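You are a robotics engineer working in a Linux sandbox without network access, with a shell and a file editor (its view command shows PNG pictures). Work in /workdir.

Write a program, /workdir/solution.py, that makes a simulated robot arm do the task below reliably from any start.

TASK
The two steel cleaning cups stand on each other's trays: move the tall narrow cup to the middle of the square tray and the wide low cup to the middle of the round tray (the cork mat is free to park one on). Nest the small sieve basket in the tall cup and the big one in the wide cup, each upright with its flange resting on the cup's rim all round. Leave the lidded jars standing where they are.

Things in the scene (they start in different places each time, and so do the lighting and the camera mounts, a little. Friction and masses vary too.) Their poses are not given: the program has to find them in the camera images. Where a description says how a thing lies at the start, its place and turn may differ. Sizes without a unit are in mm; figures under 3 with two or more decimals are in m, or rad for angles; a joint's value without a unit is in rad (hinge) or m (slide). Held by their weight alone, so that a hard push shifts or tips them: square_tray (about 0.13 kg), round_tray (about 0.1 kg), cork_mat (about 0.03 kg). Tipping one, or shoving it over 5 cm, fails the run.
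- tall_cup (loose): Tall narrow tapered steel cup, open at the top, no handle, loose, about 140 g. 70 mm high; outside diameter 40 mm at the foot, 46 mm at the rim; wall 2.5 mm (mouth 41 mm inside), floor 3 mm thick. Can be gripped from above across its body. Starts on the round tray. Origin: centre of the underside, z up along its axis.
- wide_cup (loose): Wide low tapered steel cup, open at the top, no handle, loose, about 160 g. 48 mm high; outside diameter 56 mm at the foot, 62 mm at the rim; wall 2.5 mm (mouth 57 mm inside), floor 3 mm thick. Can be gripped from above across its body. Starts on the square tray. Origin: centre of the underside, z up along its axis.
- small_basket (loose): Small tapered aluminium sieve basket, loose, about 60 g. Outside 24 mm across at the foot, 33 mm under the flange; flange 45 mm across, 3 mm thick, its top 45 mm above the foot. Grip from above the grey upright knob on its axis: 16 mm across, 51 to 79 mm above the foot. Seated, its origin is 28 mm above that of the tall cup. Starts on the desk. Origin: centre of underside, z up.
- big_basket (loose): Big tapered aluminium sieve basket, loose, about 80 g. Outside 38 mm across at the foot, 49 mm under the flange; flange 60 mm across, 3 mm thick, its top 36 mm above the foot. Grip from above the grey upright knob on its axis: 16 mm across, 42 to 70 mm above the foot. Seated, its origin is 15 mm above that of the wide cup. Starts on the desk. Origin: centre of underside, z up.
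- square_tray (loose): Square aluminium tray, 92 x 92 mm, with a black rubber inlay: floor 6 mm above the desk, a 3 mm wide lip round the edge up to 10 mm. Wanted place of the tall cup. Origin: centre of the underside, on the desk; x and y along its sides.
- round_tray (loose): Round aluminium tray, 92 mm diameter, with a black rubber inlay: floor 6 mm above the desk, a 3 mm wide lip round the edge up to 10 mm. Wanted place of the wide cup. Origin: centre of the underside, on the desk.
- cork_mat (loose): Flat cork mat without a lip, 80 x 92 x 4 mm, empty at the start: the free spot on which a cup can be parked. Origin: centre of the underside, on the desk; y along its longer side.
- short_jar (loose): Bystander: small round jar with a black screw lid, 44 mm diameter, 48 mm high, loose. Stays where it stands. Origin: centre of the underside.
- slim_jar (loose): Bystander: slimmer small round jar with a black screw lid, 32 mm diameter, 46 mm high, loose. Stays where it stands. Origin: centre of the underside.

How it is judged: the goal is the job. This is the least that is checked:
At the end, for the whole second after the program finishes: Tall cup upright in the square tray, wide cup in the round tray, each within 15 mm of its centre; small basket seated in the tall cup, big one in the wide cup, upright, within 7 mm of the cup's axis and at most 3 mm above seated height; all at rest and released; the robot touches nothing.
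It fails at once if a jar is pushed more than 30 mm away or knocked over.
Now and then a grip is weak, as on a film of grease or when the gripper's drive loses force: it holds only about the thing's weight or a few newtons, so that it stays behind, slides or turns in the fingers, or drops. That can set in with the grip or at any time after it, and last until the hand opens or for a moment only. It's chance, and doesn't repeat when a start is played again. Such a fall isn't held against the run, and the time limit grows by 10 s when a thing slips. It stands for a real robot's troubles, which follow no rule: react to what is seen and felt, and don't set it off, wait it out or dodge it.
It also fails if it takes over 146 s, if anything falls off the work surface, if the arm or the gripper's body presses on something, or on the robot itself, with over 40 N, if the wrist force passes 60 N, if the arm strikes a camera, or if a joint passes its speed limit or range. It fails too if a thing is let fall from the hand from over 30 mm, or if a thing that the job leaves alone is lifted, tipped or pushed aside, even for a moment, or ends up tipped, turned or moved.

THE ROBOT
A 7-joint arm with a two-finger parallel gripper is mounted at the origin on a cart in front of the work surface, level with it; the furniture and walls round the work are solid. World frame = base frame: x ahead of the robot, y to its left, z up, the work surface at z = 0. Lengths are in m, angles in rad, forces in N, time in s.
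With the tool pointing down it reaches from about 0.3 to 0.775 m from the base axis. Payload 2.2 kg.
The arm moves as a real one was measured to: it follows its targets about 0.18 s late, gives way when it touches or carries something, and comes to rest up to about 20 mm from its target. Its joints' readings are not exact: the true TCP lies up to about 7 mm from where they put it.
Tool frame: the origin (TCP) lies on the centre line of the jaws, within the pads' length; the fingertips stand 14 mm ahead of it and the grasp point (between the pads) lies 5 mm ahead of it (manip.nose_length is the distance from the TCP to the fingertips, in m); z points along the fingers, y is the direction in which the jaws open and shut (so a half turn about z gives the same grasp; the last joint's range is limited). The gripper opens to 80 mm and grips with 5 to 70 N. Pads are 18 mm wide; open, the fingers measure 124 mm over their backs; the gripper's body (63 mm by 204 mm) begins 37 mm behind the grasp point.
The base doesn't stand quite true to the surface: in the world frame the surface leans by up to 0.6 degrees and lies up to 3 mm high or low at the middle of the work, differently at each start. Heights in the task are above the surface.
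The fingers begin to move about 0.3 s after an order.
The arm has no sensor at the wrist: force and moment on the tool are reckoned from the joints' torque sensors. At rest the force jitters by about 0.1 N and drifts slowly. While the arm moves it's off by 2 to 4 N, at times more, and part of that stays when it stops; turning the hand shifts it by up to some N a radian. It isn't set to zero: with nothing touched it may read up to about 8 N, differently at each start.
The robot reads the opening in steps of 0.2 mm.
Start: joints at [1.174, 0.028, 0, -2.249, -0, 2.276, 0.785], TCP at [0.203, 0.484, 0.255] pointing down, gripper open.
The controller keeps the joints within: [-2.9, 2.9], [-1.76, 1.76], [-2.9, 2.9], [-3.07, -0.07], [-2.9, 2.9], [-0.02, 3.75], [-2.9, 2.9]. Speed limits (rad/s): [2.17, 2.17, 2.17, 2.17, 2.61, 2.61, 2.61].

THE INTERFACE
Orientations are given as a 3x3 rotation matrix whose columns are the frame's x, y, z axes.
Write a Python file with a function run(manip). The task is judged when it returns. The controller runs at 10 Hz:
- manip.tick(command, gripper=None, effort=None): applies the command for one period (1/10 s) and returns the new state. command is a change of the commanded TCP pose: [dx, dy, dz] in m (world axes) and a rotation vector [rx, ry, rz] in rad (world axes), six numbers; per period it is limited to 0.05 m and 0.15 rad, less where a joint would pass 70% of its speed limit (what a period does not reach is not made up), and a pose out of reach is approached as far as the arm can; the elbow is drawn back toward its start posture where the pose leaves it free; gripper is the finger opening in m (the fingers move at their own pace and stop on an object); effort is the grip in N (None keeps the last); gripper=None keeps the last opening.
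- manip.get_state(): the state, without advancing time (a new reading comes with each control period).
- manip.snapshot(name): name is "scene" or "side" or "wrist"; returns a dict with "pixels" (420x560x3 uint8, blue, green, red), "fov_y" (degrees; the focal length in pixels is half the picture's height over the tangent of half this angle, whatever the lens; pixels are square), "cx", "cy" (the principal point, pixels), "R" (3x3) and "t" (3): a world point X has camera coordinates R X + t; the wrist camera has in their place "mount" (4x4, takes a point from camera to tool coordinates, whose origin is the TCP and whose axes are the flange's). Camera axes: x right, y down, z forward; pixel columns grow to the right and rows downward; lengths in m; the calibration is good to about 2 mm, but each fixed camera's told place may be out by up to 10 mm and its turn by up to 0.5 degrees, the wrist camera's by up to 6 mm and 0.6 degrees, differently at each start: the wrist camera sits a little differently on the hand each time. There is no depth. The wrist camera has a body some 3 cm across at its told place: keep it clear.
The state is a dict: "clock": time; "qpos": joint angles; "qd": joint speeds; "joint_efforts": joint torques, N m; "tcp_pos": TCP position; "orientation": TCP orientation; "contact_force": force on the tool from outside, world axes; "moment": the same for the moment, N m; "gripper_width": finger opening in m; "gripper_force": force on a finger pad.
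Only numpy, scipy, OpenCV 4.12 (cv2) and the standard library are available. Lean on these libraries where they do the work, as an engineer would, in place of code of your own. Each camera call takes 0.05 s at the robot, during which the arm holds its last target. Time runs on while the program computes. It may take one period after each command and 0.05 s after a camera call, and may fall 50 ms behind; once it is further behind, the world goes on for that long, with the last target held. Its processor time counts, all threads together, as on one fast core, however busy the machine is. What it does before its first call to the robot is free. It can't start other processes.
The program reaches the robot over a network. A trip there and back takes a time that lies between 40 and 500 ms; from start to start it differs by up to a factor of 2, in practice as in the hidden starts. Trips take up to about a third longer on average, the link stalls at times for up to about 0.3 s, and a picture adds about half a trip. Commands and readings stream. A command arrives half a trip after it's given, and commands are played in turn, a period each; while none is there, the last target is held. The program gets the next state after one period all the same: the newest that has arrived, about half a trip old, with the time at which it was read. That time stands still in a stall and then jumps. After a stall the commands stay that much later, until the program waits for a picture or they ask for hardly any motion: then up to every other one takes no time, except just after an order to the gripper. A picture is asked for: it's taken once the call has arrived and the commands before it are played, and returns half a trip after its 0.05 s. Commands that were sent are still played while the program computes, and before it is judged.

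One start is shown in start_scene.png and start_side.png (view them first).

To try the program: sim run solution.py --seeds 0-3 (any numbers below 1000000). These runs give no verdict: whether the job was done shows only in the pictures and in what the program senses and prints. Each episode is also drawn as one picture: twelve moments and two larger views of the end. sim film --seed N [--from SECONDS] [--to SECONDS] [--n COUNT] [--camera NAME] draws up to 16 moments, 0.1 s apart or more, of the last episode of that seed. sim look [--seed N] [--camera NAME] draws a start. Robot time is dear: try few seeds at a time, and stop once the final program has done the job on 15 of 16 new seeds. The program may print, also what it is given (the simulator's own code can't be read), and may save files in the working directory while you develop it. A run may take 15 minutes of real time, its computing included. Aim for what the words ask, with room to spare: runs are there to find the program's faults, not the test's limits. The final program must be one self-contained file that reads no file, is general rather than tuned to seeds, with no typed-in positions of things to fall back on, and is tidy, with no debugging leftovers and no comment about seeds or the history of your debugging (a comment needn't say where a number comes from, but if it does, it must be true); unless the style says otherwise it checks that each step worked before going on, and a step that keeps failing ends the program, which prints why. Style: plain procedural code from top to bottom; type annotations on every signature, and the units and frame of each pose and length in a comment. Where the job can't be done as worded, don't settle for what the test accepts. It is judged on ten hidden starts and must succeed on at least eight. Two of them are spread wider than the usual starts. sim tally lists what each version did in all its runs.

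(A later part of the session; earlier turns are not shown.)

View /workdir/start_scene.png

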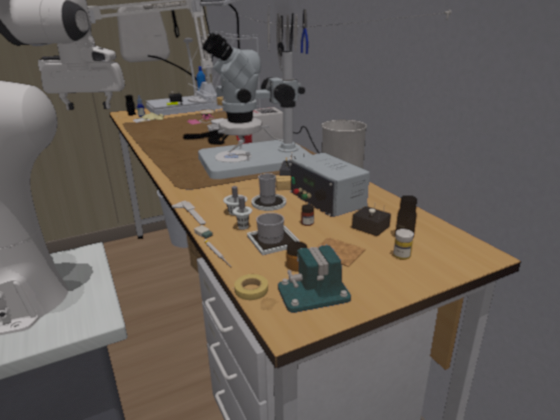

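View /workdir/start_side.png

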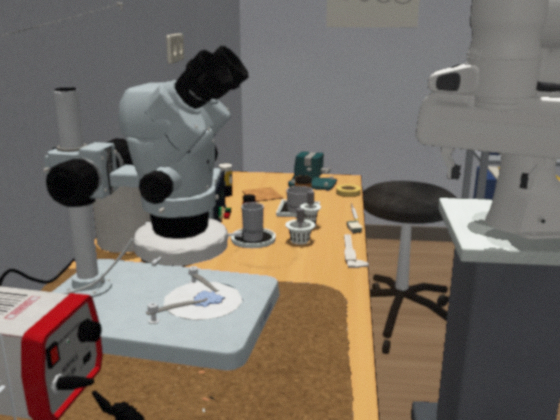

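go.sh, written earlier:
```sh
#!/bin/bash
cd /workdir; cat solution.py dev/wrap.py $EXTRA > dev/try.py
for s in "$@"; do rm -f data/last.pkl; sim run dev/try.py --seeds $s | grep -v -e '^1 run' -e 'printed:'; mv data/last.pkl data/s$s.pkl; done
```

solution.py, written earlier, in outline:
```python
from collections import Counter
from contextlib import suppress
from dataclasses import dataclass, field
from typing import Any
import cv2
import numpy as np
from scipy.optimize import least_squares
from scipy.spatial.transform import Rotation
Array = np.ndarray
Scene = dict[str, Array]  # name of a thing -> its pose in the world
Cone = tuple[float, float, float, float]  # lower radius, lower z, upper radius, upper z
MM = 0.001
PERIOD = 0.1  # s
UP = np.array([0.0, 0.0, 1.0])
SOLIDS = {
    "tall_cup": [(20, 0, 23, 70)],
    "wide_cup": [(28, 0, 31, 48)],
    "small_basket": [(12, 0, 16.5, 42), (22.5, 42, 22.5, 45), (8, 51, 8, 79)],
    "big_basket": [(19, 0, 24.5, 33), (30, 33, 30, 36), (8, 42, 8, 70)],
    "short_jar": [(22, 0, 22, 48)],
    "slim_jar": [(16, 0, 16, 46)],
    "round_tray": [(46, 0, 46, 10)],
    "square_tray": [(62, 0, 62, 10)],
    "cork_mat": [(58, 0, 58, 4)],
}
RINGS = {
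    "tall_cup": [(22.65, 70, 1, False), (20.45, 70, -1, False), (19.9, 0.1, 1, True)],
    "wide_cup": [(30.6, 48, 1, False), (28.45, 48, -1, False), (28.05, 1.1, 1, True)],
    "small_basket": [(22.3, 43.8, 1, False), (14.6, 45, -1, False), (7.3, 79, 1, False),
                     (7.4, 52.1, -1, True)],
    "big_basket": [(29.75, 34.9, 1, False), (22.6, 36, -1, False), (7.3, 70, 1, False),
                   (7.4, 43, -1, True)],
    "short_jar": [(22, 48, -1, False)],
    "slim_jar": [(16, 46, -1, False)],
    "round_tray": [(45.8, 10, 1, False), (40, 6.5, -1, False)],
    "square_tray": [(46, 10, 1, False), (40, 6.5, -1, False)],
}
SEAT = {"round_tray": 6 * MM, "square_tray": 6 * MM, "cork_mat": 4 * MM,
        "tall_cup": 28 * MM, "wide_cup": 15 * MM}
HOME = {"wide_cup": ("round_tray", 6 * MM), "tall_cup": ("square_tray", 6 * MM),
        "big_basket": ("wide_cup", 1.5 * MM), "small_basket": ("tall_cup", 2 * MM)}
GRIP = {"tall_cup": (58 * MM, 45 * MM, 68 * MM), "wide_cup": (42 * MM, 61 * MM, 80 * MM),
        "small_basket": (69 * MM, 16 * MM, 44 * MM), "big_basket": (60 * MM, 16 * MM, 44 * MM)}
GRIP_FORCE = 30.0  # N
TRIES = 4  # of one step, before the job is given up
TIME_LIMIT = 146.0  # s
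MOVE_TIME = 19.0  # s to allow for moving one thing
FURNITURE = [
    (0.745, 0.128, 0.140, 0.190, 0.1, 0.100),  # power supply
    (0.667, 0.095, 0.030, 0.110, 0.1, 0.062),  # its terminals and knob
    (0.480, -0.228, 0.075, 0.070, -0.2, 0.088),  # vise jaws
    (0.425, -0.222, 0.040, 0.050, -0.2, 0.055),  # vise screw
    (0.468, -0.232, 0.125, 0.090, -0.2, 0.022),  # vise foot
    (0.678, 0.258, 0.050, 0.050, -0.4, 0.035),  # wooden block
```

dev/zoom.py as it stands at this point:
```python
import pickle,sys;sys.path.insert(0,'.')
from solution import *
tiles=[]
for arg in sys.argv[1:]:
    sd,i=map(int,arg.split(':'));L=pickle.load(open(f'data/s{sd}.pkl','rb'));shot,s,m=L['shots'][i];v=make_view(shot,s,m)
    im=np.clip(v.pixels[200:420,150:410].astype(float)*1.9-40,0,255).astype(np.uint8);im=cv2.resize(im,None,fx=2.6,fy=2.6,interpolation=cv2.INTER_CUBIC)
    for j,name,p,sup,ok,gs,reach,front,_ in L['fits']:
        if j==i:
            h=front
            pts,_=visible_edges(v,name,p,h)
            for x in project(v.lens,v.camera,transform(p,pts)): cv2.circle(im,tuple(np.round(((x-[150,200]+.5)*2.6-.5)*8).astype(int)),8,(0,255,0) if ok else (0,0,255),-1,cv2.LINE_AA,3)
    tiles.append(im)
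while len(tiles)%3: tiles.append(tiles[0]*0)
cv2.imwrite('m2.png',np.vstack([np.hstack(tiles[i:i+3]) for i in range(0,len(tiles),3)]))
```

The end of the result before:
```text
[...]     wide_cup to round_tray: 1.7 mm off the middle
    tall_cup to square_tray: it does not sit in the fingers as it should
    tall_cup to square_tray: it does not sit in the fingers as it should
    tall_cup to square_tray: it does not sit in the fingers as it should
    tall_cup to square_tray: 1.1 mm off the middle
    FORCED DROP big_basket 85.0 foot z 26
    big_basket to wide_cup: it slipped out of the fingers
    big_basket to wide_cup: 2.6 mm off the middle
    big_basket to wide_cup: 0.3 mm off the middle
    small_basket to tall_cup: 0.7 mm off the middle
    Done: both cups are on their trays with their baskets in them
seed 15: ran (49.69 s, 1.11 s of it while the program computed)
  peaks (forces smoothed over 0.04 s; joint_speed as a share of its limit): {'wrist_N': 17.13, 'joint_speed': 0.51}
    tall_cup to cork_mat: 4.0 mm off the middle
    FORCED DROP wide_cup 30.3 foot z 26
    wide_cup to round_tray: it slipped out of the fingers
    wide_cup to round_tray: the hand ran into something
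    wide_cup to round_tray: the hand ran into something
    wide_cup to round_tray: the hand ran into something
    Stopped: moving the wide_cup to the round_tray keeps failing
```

```bash
cd /workdir; python3 dev/show.py 12 15 18 | cut -c1-150 | sed 's/trim \[[^]]*\]//' | head -20; python3 dev/show.py 12 15 52 0 | grep -E 'tall_cup' | cut -c1-150;  cp m.png m4.png; python3 dev/show.py 15 30 46 0 | grep wide_cup | cut -c1-150; python3 -c "
import cv2,numpy as np
cv2.imwrite('m.png',np.vstack([cv2.imread('m4.png'),cv2.imread('m.png')]))"; python3 dev/show.py 15 30 38.5 | cut -c1-150 | sed 's/trim \[[^]]*\]//' | awk 'NR%2==0' | head -50; python3 dev/show.py 15 30 46 0 >/dev/null;  python3 -c "
import cv2,numpy as np
cv2.imwrite('m.png',np.vstack([cv2.imread('m4.png'),cv2.imread('m.png')]))"
```

View /workdir/m.png

```text
15.09 [559.6  16.8  85.5] err [ -6.4 -14.9  -2.3] [ 0.  -0.1  0.3]  F [ 1.7  4.5 -1.3] w 43.6 f 30.0
15.19 [562.6  24.5  85.5] err [ -8.2 -20.6  -1.9] [ 0.  -0.1  0.1]  F [ 0.7  4.5 -2.7] w 43.6 f 30.0
15.29 [566.   33.6  85.5] err [ -9.7 -25.   -1.4] [ 0.1 -0.1 -0. ]  F [ 0.6  3.5 -2.5] w 43.6 f 30.0
15.39 [569.7  43.8  85.5] err [-10.9 -28.3  -1.2] [ 0.1 -0.1 -0. ]  F [ 1.8  4.8 -2.3] w 43.6 f 30.0
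15.49 [573.4  55.1  85.5] err [-11.7 -30.8  -1.1] [ 0.1 -0.  -0. ]  F [ 2.5  5.9 -1.5] w 43.6 f 30.0
15.59 [577.   67.3  85.5] err [-11.9 -33.1  -1. ] [ 0.1 -0.  -0. ]  F [ 1.   6.6 -1.9] w 43.6 f 30.0
15.69 [580.1  80.4  85.5] err [-11.6 -35.2  -1. ] [ 0.1 -0.  -0. ]  F [ 0.9  6.  -1.2] w 43.6 f 30.0
15.80 [582.6  94.   84.5] err [-10.2 -36.1  -0.1] [ 0.1 -0.   0. ]  F [ 1.3  4.6 -2.7] w 43.6 f 30.0
15.89 [584.3 108.2  83.9] err [ -8.8 -38.7   0.5] [ 0.1 -0.   0. ]  F [ 0.4  4.7 -4. ] w 43.6 f 30.0
15.98 [585.1 122.6  83.9] err [ -6.7 -40.9   0.2] [ 0.1 -0.   0. ]  F [ 0.6  5.4 -2.1] w 43.6 f 30.0
16.09 [584.7 137.   83.9] err [ -3.5 -40.1  -0.1] [ 0.2 -0.1  0. ]  F [0.5 2.8 0.6] w 48.5 f 1.7
16.19 [583.3 151.3  83.9] err [ -0.2 -40.1   0.2] [ 0.1 -0.1  0. ]  F [2.3 4.1 0.1] w 49.5 f 0.1
16.29 [581.  165.   83.9] err [  2.8 -39.5   0.2] [ 0.1 -0.1  0. ]  F [ 3.8  4.  -0.8] w 49.7 f 0.1
16.39 [578.1 178.1  83.9] err [  5.3 -38.2   0. ] [ 0.1 -0.1  0. ]  F [ 1.5  4.6 -0.4] w 49.7 f 0.2
16.49 [574.9 190.3  82.6] err [  7.2 -36.2   1.2] [ 0.1 -0.1  0. ]  F [0.8 5.2 3.5] w 42.9 f 3.1
16.59 [571.4 201.6  81.6] err [  8.8 -33.9   3.1] [ 0.1 -0.3  0. ]  F [ 2.5  4.9 -2.1] w 33.2 f 0.1
[('recover', ['tall_cup']), ('move_jaws', [0.068])]
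16.69 [571.4 201.6  81.6] err [  4.9 -21.3   2.8] [ 0.  -0.3  0. ]  F [2.3 3.7 1.5] w 23.3 f 0.2
16.78 [571.4 201.6  81.6] err [  1.2 -10.7   2.3] [-0.1 -0.2 -0. ]  F [3.5 5.7 1.4] w 14.2 f 0.2
16.89 [571.4 201.6  81.6] err [-2.1 -1.8  1.4] [-0.1 -0.2  0.1]  F [ 1.6  5.9 -1.1] w 3.5 f 9.6
6 20.2 tall_cup [572.  215.2   0.4] lean [0. 0.] sup 1.00 n 150 tool [-51.5 -16.1 280.4] yaw 0.00
11 36.9 tall_cup [571.2 212.7   1. ] lean [-0.8  0.5] sup 0.97 n 172 tool [ -0.2   4.  111.3] yaw 0.00
12 41.1 tall_cup [573.7 212.   27.1] lean [-1.2  0.1] sup 0.56 n 39 tool [ 3.6  0.5 47.5] yaw 0.00
12 41.1 tall_cup [573.4 212.2  26.4] lean [-1.5 -1. ] sup 0.58 n 38 tool [ 3.3  0.3 48.2] yaw 0.00
13 45.3 tall_cup [571.1 211.7   1.1] lean [-0.8  0.4] sup 0.96 n 172 tool [  0.4   1.  111.7] yaw -0.00
14 46.1 tall_cup [571.2 211.7   1.1] lean [-0.8  0.4] sup 0.96 n 172 tool [  0.9   1.1 111.7] yaw 0.00
15 50.5 tall_cup [575.2 210.8  28. ] lean [-0.9  0.2] sup 0.59 n 46 tool [ 5.   0.5 46.7] yaw -0.00
15 50.5 tall_cup [574.5 210.8  26.9] lean [-1.4  0.9] sup 0.59 n 43 tool [ 4.3  0.6 47.8] yaw -0.00
10 35.1 wide_cup [584.2  50.6  -3.7] lean [-0.3  0.5] sup 0.92 n 177 tool [ -1.1  97.5 301.9] yaw -0.00
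11 38.5 wide_cup [583.9  47.4  -1.8] lean [-0.   0.6] sup 0.92 n 185 tool [-4.4  2.3 87.5] yaw 0.90
12 41.3 wide_cup [583.9  47.5  -1.8] lean [-0.   0.7] sup 0.92 n 183 tool [ 0.3  2.7 90.6] yaw 0.90
13 42.0 wide_cup [584.   47.5  -1.9] lean [-0.   0.7] sup 0.93 n 183 tool [-0.2  1.  90. ] yaw 0.91
14 44.8 wide_cup [583.9  47.5  -1.8] lean [-0.   0.7] sup 0.92 n 183 tool [ 1.5  3.1 90.5] yaw 0.91
15 45.6 wide_cup [583.9  47.6  -1.9] lean [-0.   0.6] sup 0.92 n 183 tool [-0.4  0.8 89.7] yaw 0.91
30.18 [599.9  14.5  76.7] err [  2.2 -29.3   9.4] [ 0.  -0.3 -0. ]  F [ 0.3 -2.2  0.5] w 60.0 f 30.0
30.38 [594.7  40.3  67.6] err [  4.7 -28.6  13.8] [-0.  -0.1  0. ]  F [ 0.8 -2.3  2.1] w 60.0 f 30.0
30.57 [584.7  69.3  67.6] err [  8.9 -36.6   0.8] [-0.1  0.  -0. ]  F [ 0.7 -3.2 -0.6] w 60.0 f 30.0
30.77 [571.   96.1  67.6] err [ 15.7 -34.4  -2.4] [-0.1  0.  -0. ]  F [ 0.3 -2.3  0.9] w 65.4 f 0.0
30.97 [555.  120.4  67.6] err [ 21.8 -30.1  -1.5] [-0.1 -0.1  0. ]  F [-0.  -2.4  2.3] w 66.0 f 0.0
31.18 [537.7 141.5  67.6] err [ 23.4 -25.2  -0.9] [-0.1 -0.1  0. ]  F [ 0.1 -1.1  1.9] w 56.7 f 0.0
[('recover', ['wide_cup']), ('move_jaws', [0.08])]
31.48 [529.2 151.   67.6] err [ 6.6 -4.  -1. ] [-0.2 -0.   0. ]  F [-1.4 -2.2  2.4] w 27.1 f 0.0
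31.68 [529.2 151.   67.6] err [-0.4  1.9  0.1] [-0.2 -0.1  0.1]  F [-0.3 -2.7  1.3] w 11.5 f 0.0
31.87 [529.2 151.   67.6] err [-0.5  1.7  0.7] [-0.1 -0.1  0.1]  F [-0.4 -2.4  2.1] w 28.5 f 0.0
32.08 [529.2 151.   67.6] err [-0.5  1.6  0.7] [-0.1 -0.1  0.1]  F [-0.1 -2.3  1.9] w 49.4 f 0.0
32.27 [529.2 151.   67.6] err [-0.4  1.3  0.7] [-0.2 -0.1  0.1]  F [-0.1 -2.2  2.1] w 69.3 f 0.0
32.48 [529.2 151.   67.6] err [-0.3  1.   0.7] [-0.2 -0.1  0.1]  F [-0.1 -2.   1.8] w 79.8 f 0.0
32.67 [529.2 151.   79.3] err [ -0.2   0.8 -11. ] [-0.2 -0.1  0. ]  F [-0.  -2.   1.7] w 80.0 f 0.0
32.88 [529.2 151.  107.2] err [  0.8   1.  -33.8] [-0.2 -0.3  0. ]  F [-0.2 -1.6  1.1] w 80.0 f 0.0
33.08 [529.2 151.  140.4] err [  2.8   0.5 -44.5] [-0.3 -0.2 -0. ]  F [ 0.7 -2.2  0.9] w 80.0 f 0.0
33.27 [529.2 151.  168.3] err [  4.1   0.2 -36.8] [-0.4 -0.3 -0.1]  F [-0.  -1.7  1.9] w 80.0 f 0.0
33.47 [529.2 151.  180. ] err [  3.3  -0.2 -16.8] [-0.4 -0.4 -0.1]  F [ 0.8 -1.   3.6] w 80.0 f 0.0
33.67 [521.3 151.  199.8] err [ 10.3  -0.5 -17.5] [-0.2  3.1 -0.9]  F [ 0.4 -3.1  2.7] w 80.0 f 0.0
33.87 [505.  151.  240.6] err [ 25.5  -1.4 -48.5] [ 0.1  8.6 -2. ]  F [ 0.2 -3.4  0.2] w 80.0 f 0.0
34.08 [491.5 151.  274.5] err [ 31.   -0.6 -48.2] [-0.3  8.2 -1.9]  F [ 1.2 -3.9  2. ] w 80.0 f 0.0
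[('look', [])]
34.38 [489.2 151.  280. ] err [ 6.9 -1.   2.2] [-0.4  0.6 -0.3]  F [ 0.1 -2.4  2.6] w 80.0 f 0.0
34.58 [489.2 151.  280. ] err [-1.4 -2.8  5.9] [-0.1 -0.2 -0.1]  F [-0.1 -2.2  2.7] w 80.0 f 0.0
34.77 [489.2 151.  280. ] err [-2.9 -2.9  3.6] [-0.1 -0.2 -0.1]  F [ 1.2 -1.9  1.9] w 80.0 f 0.0
[('pick', ['wide_cup']), ('travel', [])]
35.38 [489.2 151.  280. ] err [ 0.6 -1.1 -0.1] [-0.2 -2.3 -0. ]  F [-0.9 -2.1  2.3] w 80.0 f 0.0
35.58 [489.2 151.  280. ] err [ 0.1 -1.5 -0.7] [-0.3 -7.9 -0.1]  F [-0.  -1.3  2.5] w 80.0 f 0.0
35.78 [489.2 151.  280. ] err [-2.8 -1.8 -0.7] [ -0.5 -12.6  -0.2]  F [-0.  -1.4  2.2] w 80.0 f 0.0
35.98 [508.7 130.4 246. ] err [-25.   18.5  35.1] [ -0.3  -5.2 -11. ]  F [-0.9 -1.2  1.2] w 80.0 f 0.0
36.19 [530.1 107.8 208.6] err [-33.8  34.5  60.2] [  0.1  -1.4 -16.4]  F [ 0.1 -0.6  2.5] w 80.0 f 0.0
36.39 [550.5  86.3 173.1] err [-38.1  33.5  56. ] [  0.4  -0.6 -16.9]  F [-1.2 -2.   0.9] w 80.0 f 0.0
36.58 [567.6  68.2 143.1] err [-33.2  29.   49.8] [  0.3  -0.  -15.3]  F [ 0.2 -1.7  1.3] w 80.0 f 0.0
36.79 [579.5  55.6 122.5] err [-22.3  19.3  35.4] [  0.1   0.1 -11.1]  F [-1.4 -0.8  1.4] w 80.0 f 0.0
36.99 [583.9  51.  114.7] err [-11.8   8.3  16.2] [ 0.1  0.3 -5.7]  F [-0.8 -1.7  1.3] w 80.0 f 0.0
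37.18 [583.9  51.  107.4] err [-3.1  1.   8.5] [ 0.2  0.4 -1.6]  F [-0.2 -1.1  3.3] w 80.0 f 0.0
37.38 [583.9  51.   93.7] err [-0.1  0.7 16.9] [ 0.3  0.3 -0.5]  F [ 0.5 -0.5  1.9] w 80.0 f 0.0
37.58 [583.9  51.   86.3] err [-0.1  2.2 16.2] [ 0.4  0.2 -0.3]  F [ 1.1 -1.   2.7] w 80.0 f 0.0
37.69 [583.9  51.   86.3] err [-0.5  2.3  9. ] [ 0.4  0.2 -0.2]  F [ 0.7 -2.2  1.7] w 80.0 f 0.0
37.89 [583.9  51.   86.3] err [-0.8  2.  -0.7] [ 0.3  0.3 -0.2]  F [ 0.4 -2.2  2.8] w 80.0 f 0.0
38.09 [583.9  51.   86.3] err [ 0.3  1.8 -1.2] [ 0.4  0.3 -0.3]  F [ 1.  -2.7  3.1] w 80.0 f 0.0
38.29 [583.9  51.   86.3] err [ 1.   1.3 -0.6] [ 0.4  0.2 -0.3]  F [ 1.2 -2.8  2.7] w 80.0 f 0.0
10 35.1 round_tray [474.3 204.9  -2.9] lean [-0.  -0.1] sup 1.00 n 160 tool [-104.9  -56.7  265.2] yaw -0.00
10 35.1 slim_jar [416.2 -90.   -3.3] lean [0. 0.] sup 0.00 n 19 tool [-159.8  238.3  247.3] yaw -0.00
10 35.1 small_basket [548.  260.4  -4. ] lean [-0.3 -0.6] sup 0.85 n 144 tool [ -35.6 -112.2  290.1] yaw -0.00
10 35.1 short_jar [ 482.5 -112.5   -3.3] lean [0. 0.] sup 0.00 n 0 tool [-97.1 260.7 268.9] yaw -0.00
```

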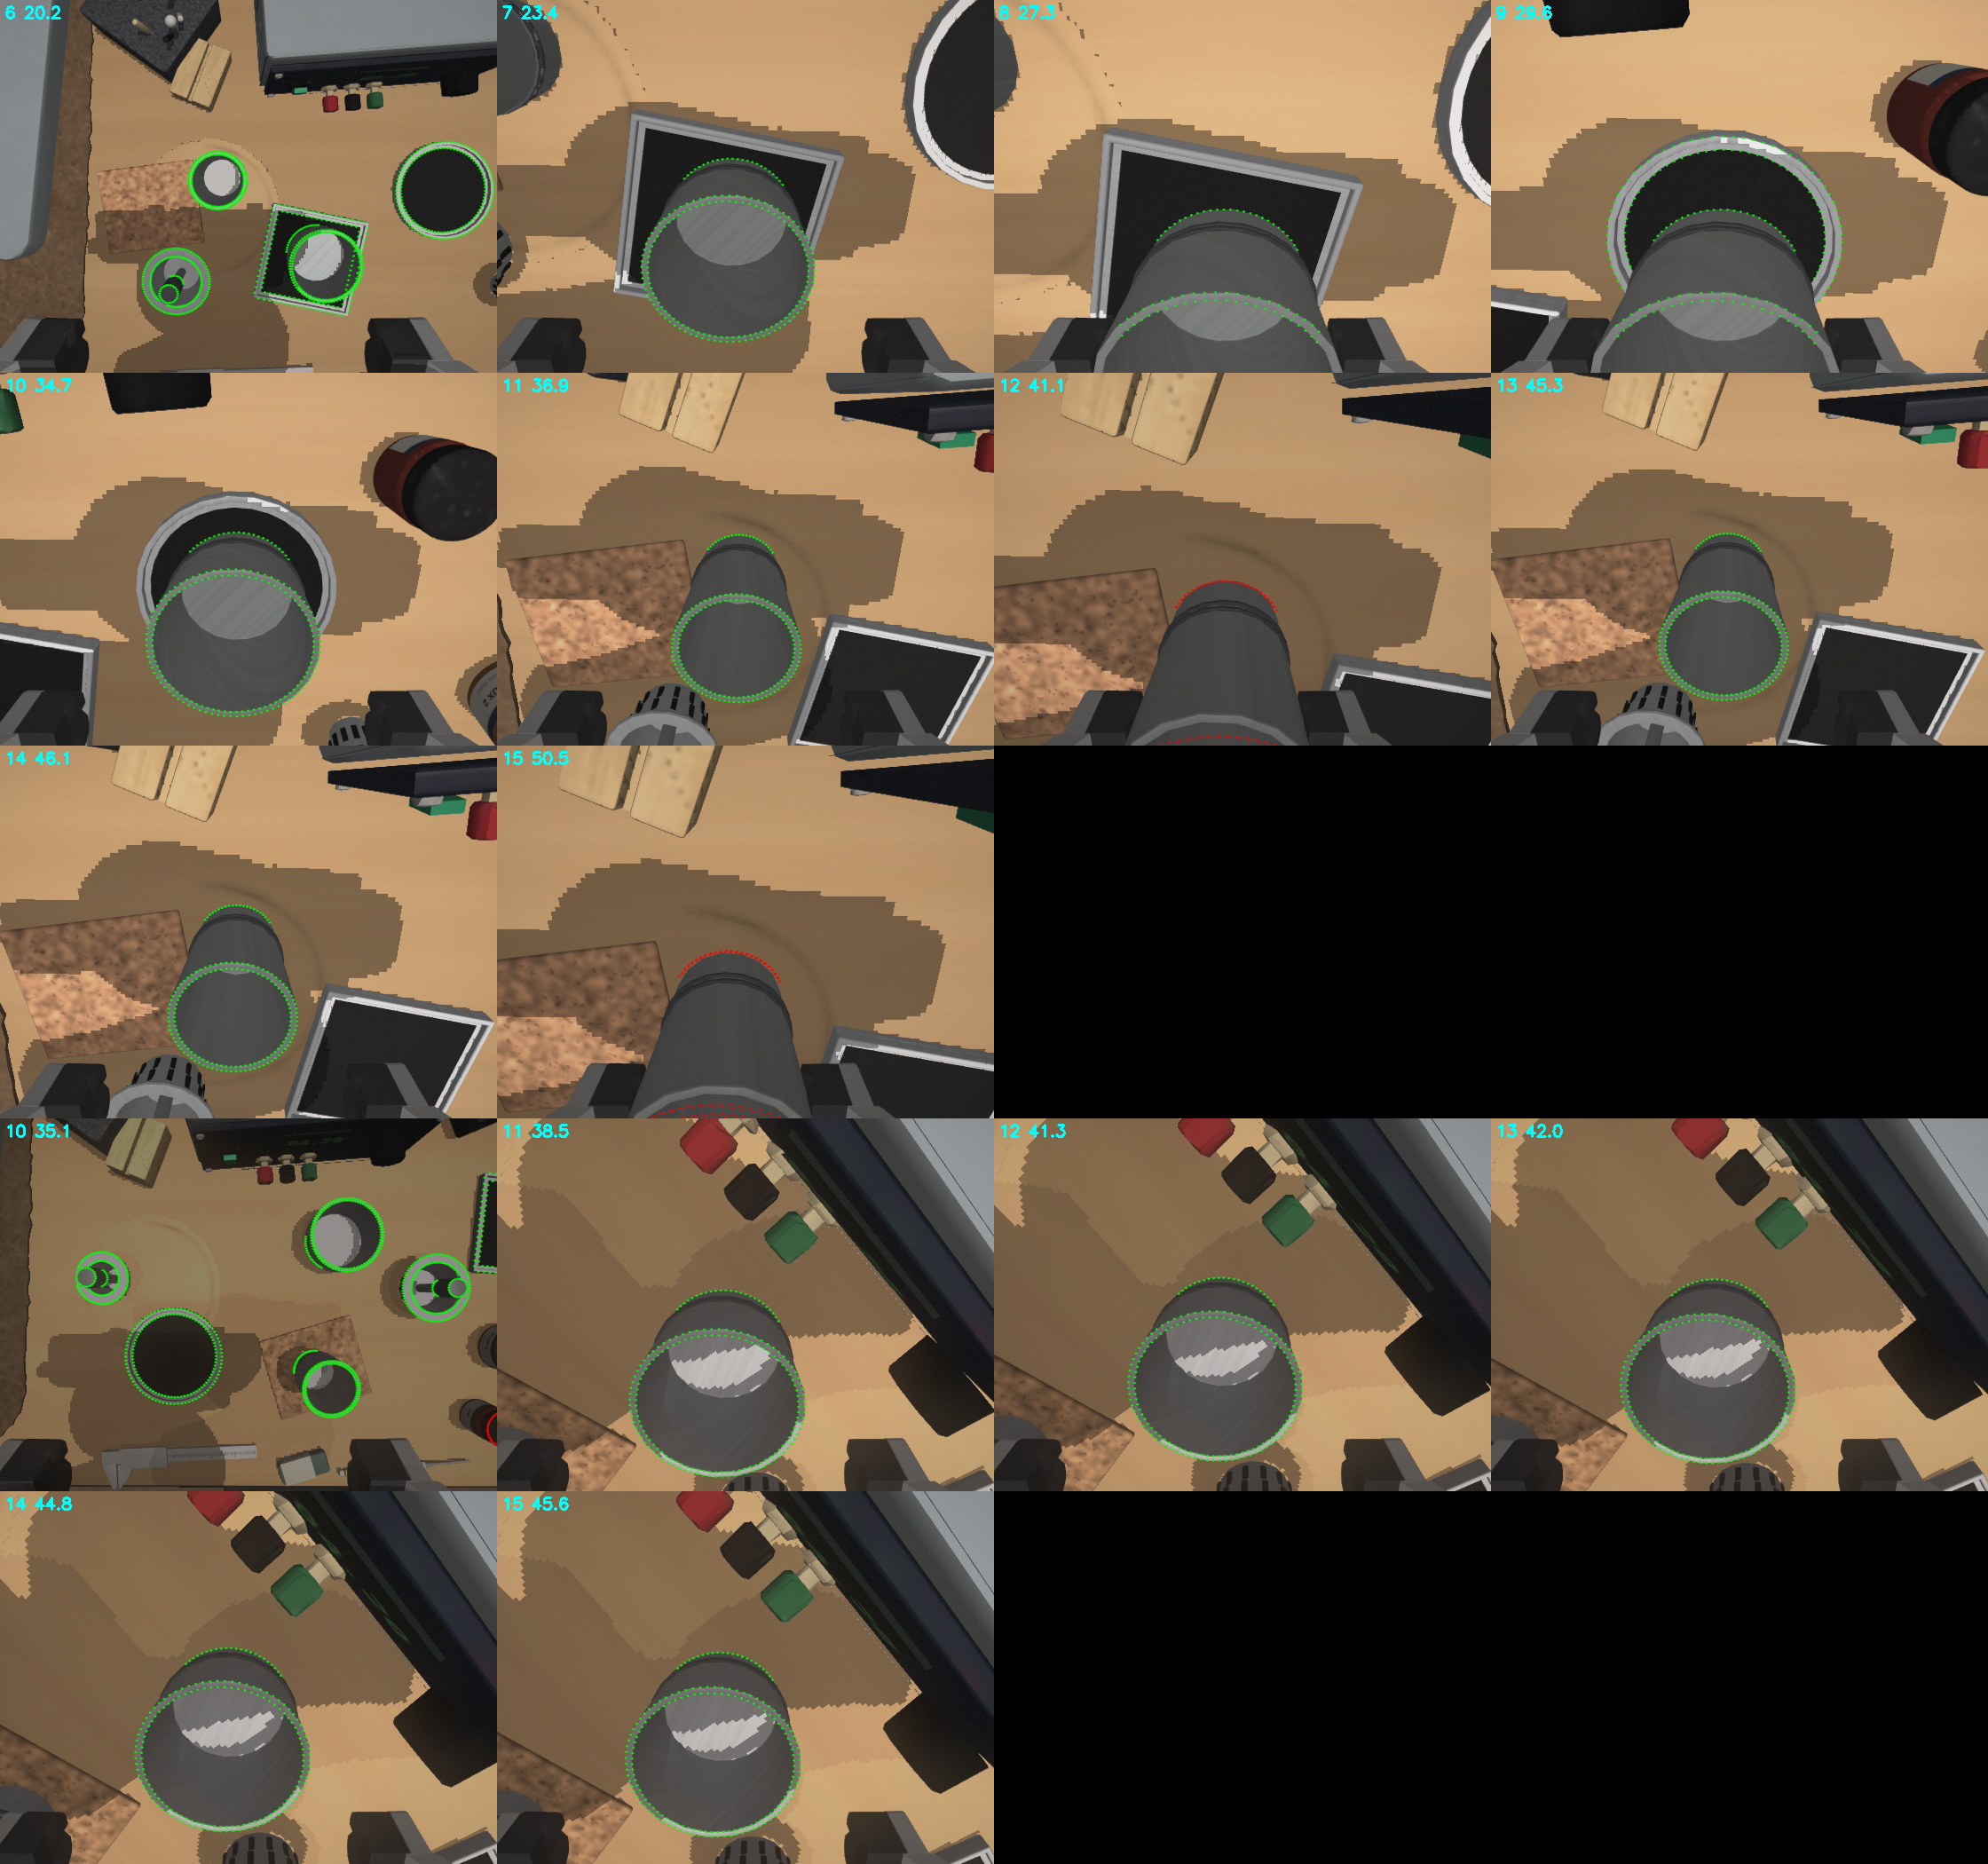

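```bash
cd /workdir; python3 dev/show.py 15 39.2 40.3 | cut -c1-150 | sed 's/trim \[[^]]*\]//'; cat > dev/t10.py <<'E'
import pickle,sys;sys.path.insert(0,'.')
from solution import *
np.set_printoptions(linewidth=200,suppress=True,precision=1)
L=pickle.load(open('data/s15.pkl','rb'));sc=[e for e in L['ev'] if e[1]=='pick'][-1][3]
for n,p in sc.items(): print(n,p[:3,3]*1000)
d=obstacles(sc,('wide_cup',));parts=hand_parts(.08);g=side_gaps(np.array([[.584,.0475,.9]]),parts,d)[0]
for k in range(4):
    r=np.maximum(g[k],.040-parts[k,5]-d[:,3]);i=r.argmin();print(k,r[i]*1000,d[i]*1000)
s=max((t[2] for t in L['ticks'] if 39<t[2]['clock']<40.5),key=lambda s:s['contact_force'][2]);s0=[t[2] for t in L['ticks'] if t[2]['clock']>38.5][0]
F=s['contact_force']-s0['contact_force'];M=s['moment']-s0['moment'];print('F',F,'M',M*1000,'lever xy',np.array([-M[1],M[0]])/F[2]*1000,s['tcp_pos']*1000)
o=[]
for sd,i in ((12,6),(15,10),(15,11),(15,3),(15,2),(12,11)):
    L=pickle.load(open(f'data/s{sd}.pkl','rb'));sh=L['shots'][i];v=make_view(sh[0],sh[1],L['mount'] if i<4 else sh[2]);im=cv2.resize(np.clip(v.pixels*1.5,0,255).astype(np.uint8),None,fx=1.3,fy=1.3)
    for x,y,l,w,a,h in FURNITURE:
        b=Rotation.from_rotvec(a*UP).apply([[i*l/2,j*w/2,z] for z in (0,h) for i,j in ((-1,-1),(1,-1),(1,1),(-1,1))])+[x,y,0]
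        p=(project(v.lens,v.camera,b)*1.3).astype(int)
        if np.abs(p).max()>3000: continue
        for i in range(4):
            for a_,c in ((i,(i+1)%4),(i+4,(i+1)%4+4),(i,i+4)): cv2.line(im,tuple(p[a_]),tuple(p[c]),(0,255,0),1)
    o.append(im)
cv2.imwrite('m.png',np.vstack([np.hstack(o[:3]),np.hstack(o[3:])]))
E
python3 dev/t10.py; sim film --seed 15 --from 39 --to 40.2 --n 2 --camera scene
```

View /workdir/m.png

```text
39.28 [583.8  47.8  52.3] err [-0.4  0.1 15.2] [ 0.4  0.2 -0.3]  F [ 0.5 -0.4  2.9] w 80.0 f 0.0
39.38 [583.8  47.8  47.5] err [-1.1 -0.  16.8] [ 0.4  0.2 -0.3]  F [-10.6  -1.3   9.6] w 80.0 f 0.0
39.48 [583.8  47.8  43.7] err [-1.5 -0.1 19.9] [ 0.4  0.3 -0.3]  F [-11.6  -1.1  12.2] w 80.0 f 0.0
39.58 [583.3  47.8  50.3] err [-1.1 -0.1 12.8] [ 0.2  0.1 -0.2]  F [-12.7  -0.3  14.3] w 80.0 f 0.0
39.68 [582.8  47.8  57. ] err [-0.8 -0.1  5.7] [ 0.1 -0.1 -0.1]  F [-5.3 -1.1  7.9] w 80.0 f 0.0
39.77 [582.3  47.8  63.6] err [-1.7 -0.2 -2.1] [ 0. -0. -0.]  F [-0.3 -1.   1.8] w 80.0 f 0.0
[('recover', ['wide_cup']), ('move_jaws', [0.08])]
39.88 [582.3  47.8  63.6] err [-2.5 -0.  -2.6] [ 0.1  0.1 -0. ]  F [-0.1 -0.7  2.6] w 80.0 f 0.0
[('inspect', ['wide_cup'])]
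39.98 [582.3  47.8  66.2] err [-2.2 -0.  -4.6] [ 0.2  0.  -0.1]  F [-0.4 -0.3  2.3] w 80.0 f 0.0
40.08 [582.3  47.8  72.3] err [-1.7 -0.1 -9.5] [ 0.2 -0.1 -0.1]  F [ 0.1 -1.2  2.3] w 80.0 f 0.0
40.17 [582.3  47.8  79.6] err [ -1.   -0.1 -15.2] [ 0.2 -0.2 -0.1]  F [ 0.2 -1.4  2.1] w 80.0 f 0.0
40.27 [582.3  47.8  85.7] err [ -0.5   0.  -18. ] [ 0.2 -0.3 -0.1]  F [ 0.4 -1.3  0.6] w 80.0 f 0.0
tall_cup [458.5  67.3   1.8]
wide_cup [583.9  47.5  -1.8]
big_basket [538.8 -34.2  -4.5]
small_basket [547.4 259.7  -3.2]
round_tray [473.7 204.9  -2.4]
square_tray [ 596.3 -132.2   -4.3]
short_jar [ 482.5 -112.5   -3.3]
slim_jar [416.2 -90.   -3.3]
cork_mat [462.5  67.5  -3.3]
0 25.91615539696459 [657.6  38.8   2.   58.7]
1 25.339637610980528 [462.5  67.5  58.    0.7]
2 8.692164498539364 [458.5  67.3  23.   71.9]
3 10.629151941529035 [675.3 121.    2.   96.7]
F [-13.4   1.9  11.7] M [-788.8  849.4 -328.8] lever xy [-72.5 -67.4] [582.2  47.7  63.1]
picture: /workdir/pics/part_0_15.png
```

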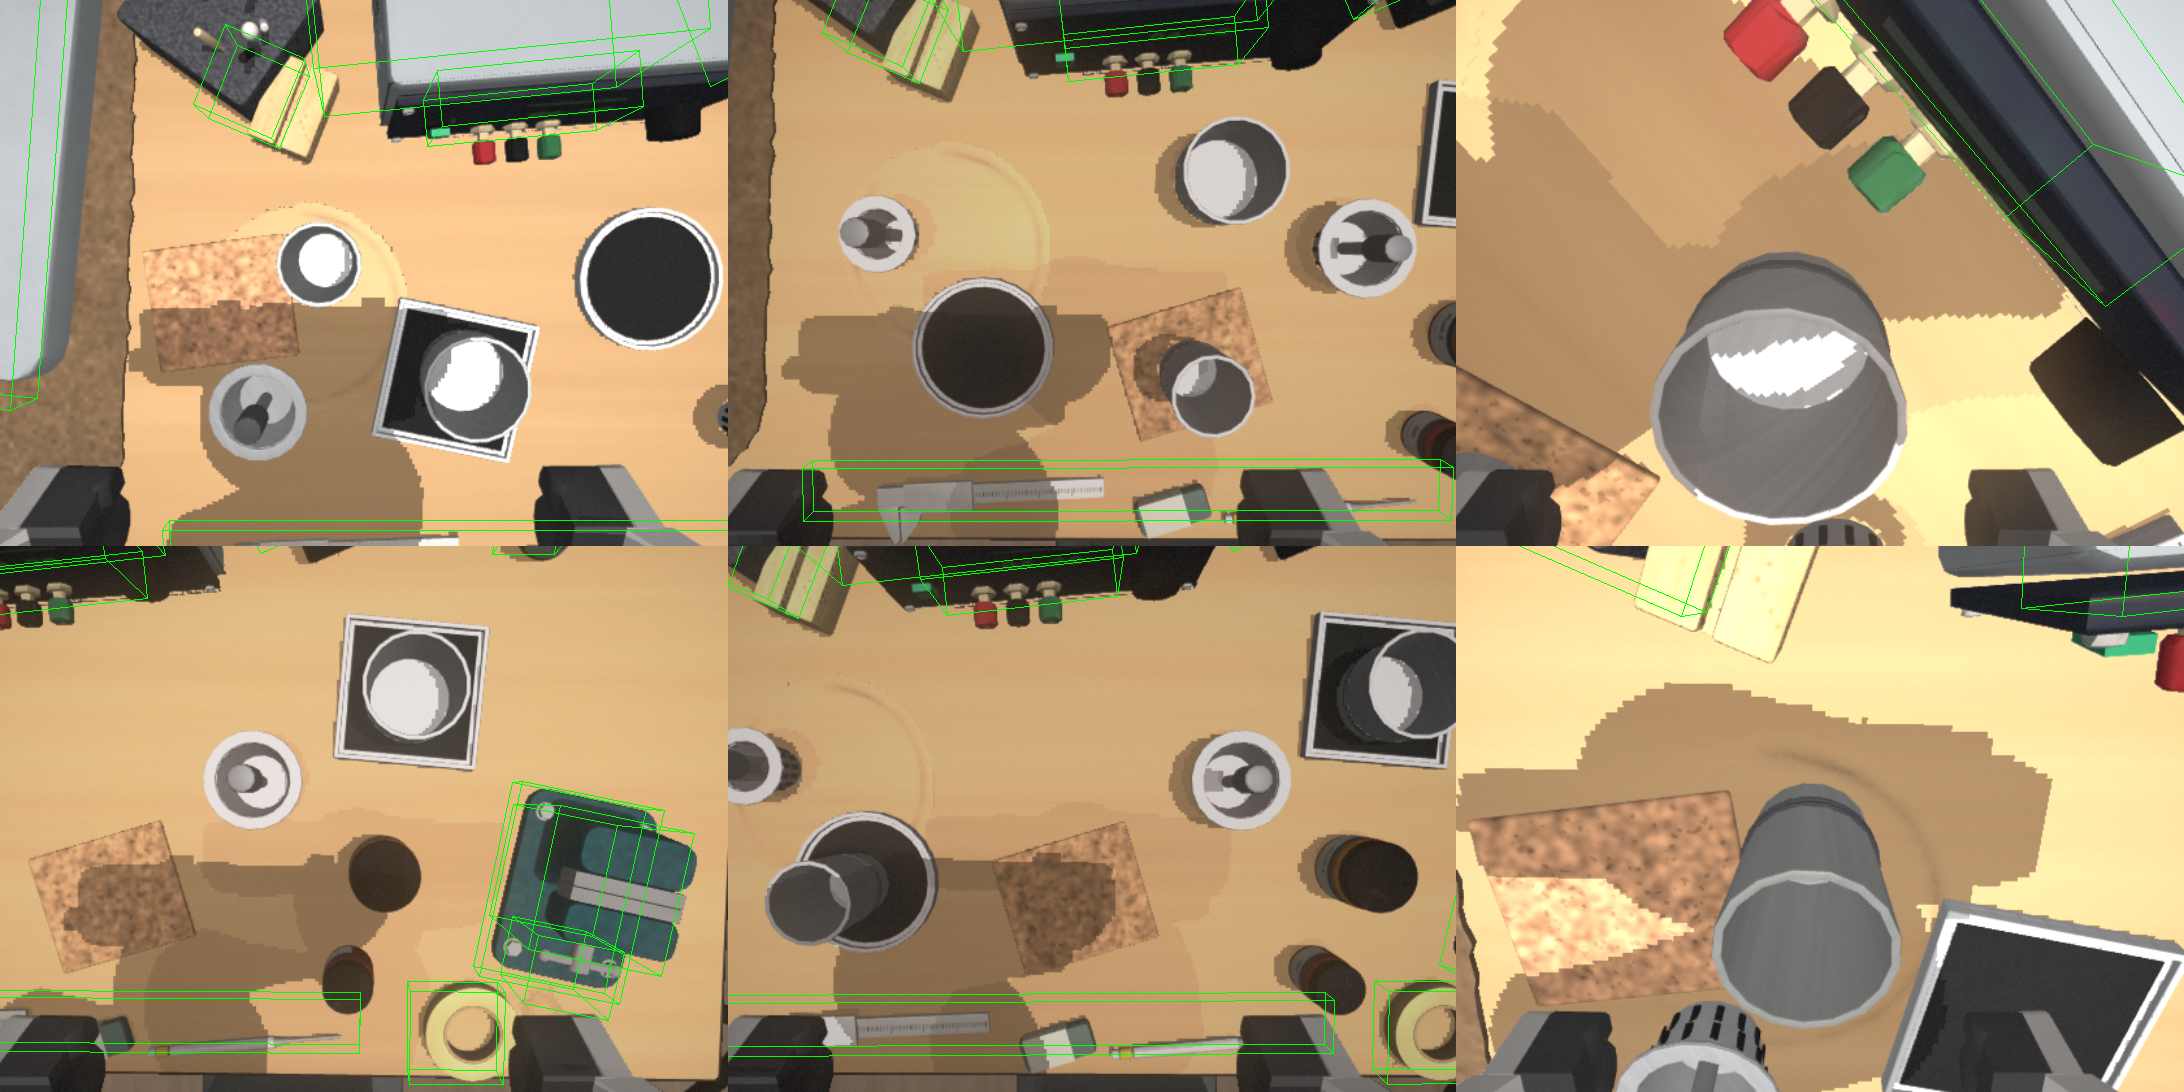

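```bash
cd /workdir; cat > dev/furn.py <<'E'
def do_job(arm):
    survey(arm)
    for x,y in ((.56,-.24),(.70,-.22),(.70,-.08),(.70,.05),(.70,.18),(.60,.28)):
        glide(arm,[overview(x,y)],.25);look(arm)
E
cp data/s15.pkl data/s15drop.pkl; EXTRA=dev/furn.py dev/go.sh 16 | grep -v drawn; cat > dev/t11.py <<'E'
import pickle,sys;sys.path.insert(0,'.')
from solution import *
np.set_printoptions(linewidth=200,suppress=True,precision=0)
for sd in range(2,17):
    L=pickle.load(open(f'data/s{sd}.pkl','rb'));r=[]
    for i,test,z in ((2,lambda b,g,r:(r>2.2*g)&(r>70),.022),(3,lambda b,g,r:(g>1.6*r)&(b>1.5*r)&(g>25),.03)):
        sh=L['shots'][i];v=make_view(sh[0],sh[1],L['mount']);m=test(*cv2.split(v.pixels.astype(float))).astype(np.uint8)
        if i==2: m[60:]=0;m[:,300:]=0
        else: m[:,:330]=0
        ys,xs=np.nonzero(m)
        if not len(xs): continue
        d=np.c_[xs,ys,np.ones(len(xs))]@np.linalg.inv(v.lens).T@v.camera[:3,:3].T;P=v.camera[:3,3]+d*((z-v.camera[2,3])/d[:,2])[:,None]
        r.append(np.array([np.percentile(P[:,0],2 if i==2 else 98),np.percentile(P[:,1],98)])*1000)
    print(sd,*r)
L=pickle.load(open('data/s16.pkl','rb'));o=[]
for sh in L['shots'][4:]:
    v=make_view(*sh);im=cv2.resize(np.clip(v.pixels*1.4,0,255).astype(np.uint8),None,fx=1.3,fy=1.3)
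    if len(sys.argv)>1:
      for x,y,l,w,a,h in FURNITURE:
        b=Rotation.from_rotvec(a*UP).apply([[i*l/2,j*w/2,z] for z in (0,h) for i,j in ((-1,-1),(1,-1),(1,1),(-1,1))])+[x,y,0]
        p=(project(v.lens,v.camera,b)*1.3).astype(int)
        if np.abs(p).max()>3000: continue
        for i in range(4):
            for a_,c in ((i,(i+1)%4),(i+4,(i+1)%4+4),(i,i+4)): cv2.line(im,tuple(p[a_]),tuple(p[c]),(0,255,0),1)
    o.append(im)
cv2.imwrite('m.png',np.vstack([np.hstack(o[:2]),np.hstack(o[2:4]),np.hstack(o[4:])]))
E
python3 dev/t11.py
```

View /workdir/m.png

```text
seed 16: ran (18.76 s, 0.71 s of it while the program computed)
  peaks (forces smoothed over 0.04 s; joint_speed as a share of its limit): {'wrist_N': 1.26, 'joint_speed': 0.31}
    Done: both cups are on their trays with their baskets in them
2 [639. 126.] [ 531. -186.]
3 [636. 127.] [ 530. -187.]
4 [638. 128.] [ 493. -235.]
5 [639. 127.] [ 530. -188.]
6 [640. 127.] [ 530. -190.]
7 [638. 126.] [ 530. -192.]
8 [638. 126.] [ 531. -190.]
9 [640. 126.] [ 494. -234.]
10 [641. 127.] [ 532. -191.]
11 [642. 134.] [ 533. -182.]
12 [634. 129.] [ 527. -192.]
13 [638. 126.] [ 502. -235.]
14 [632. 129.]
15 [635. 126.] [ 495. -228.]
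16 [640. 127.]
```

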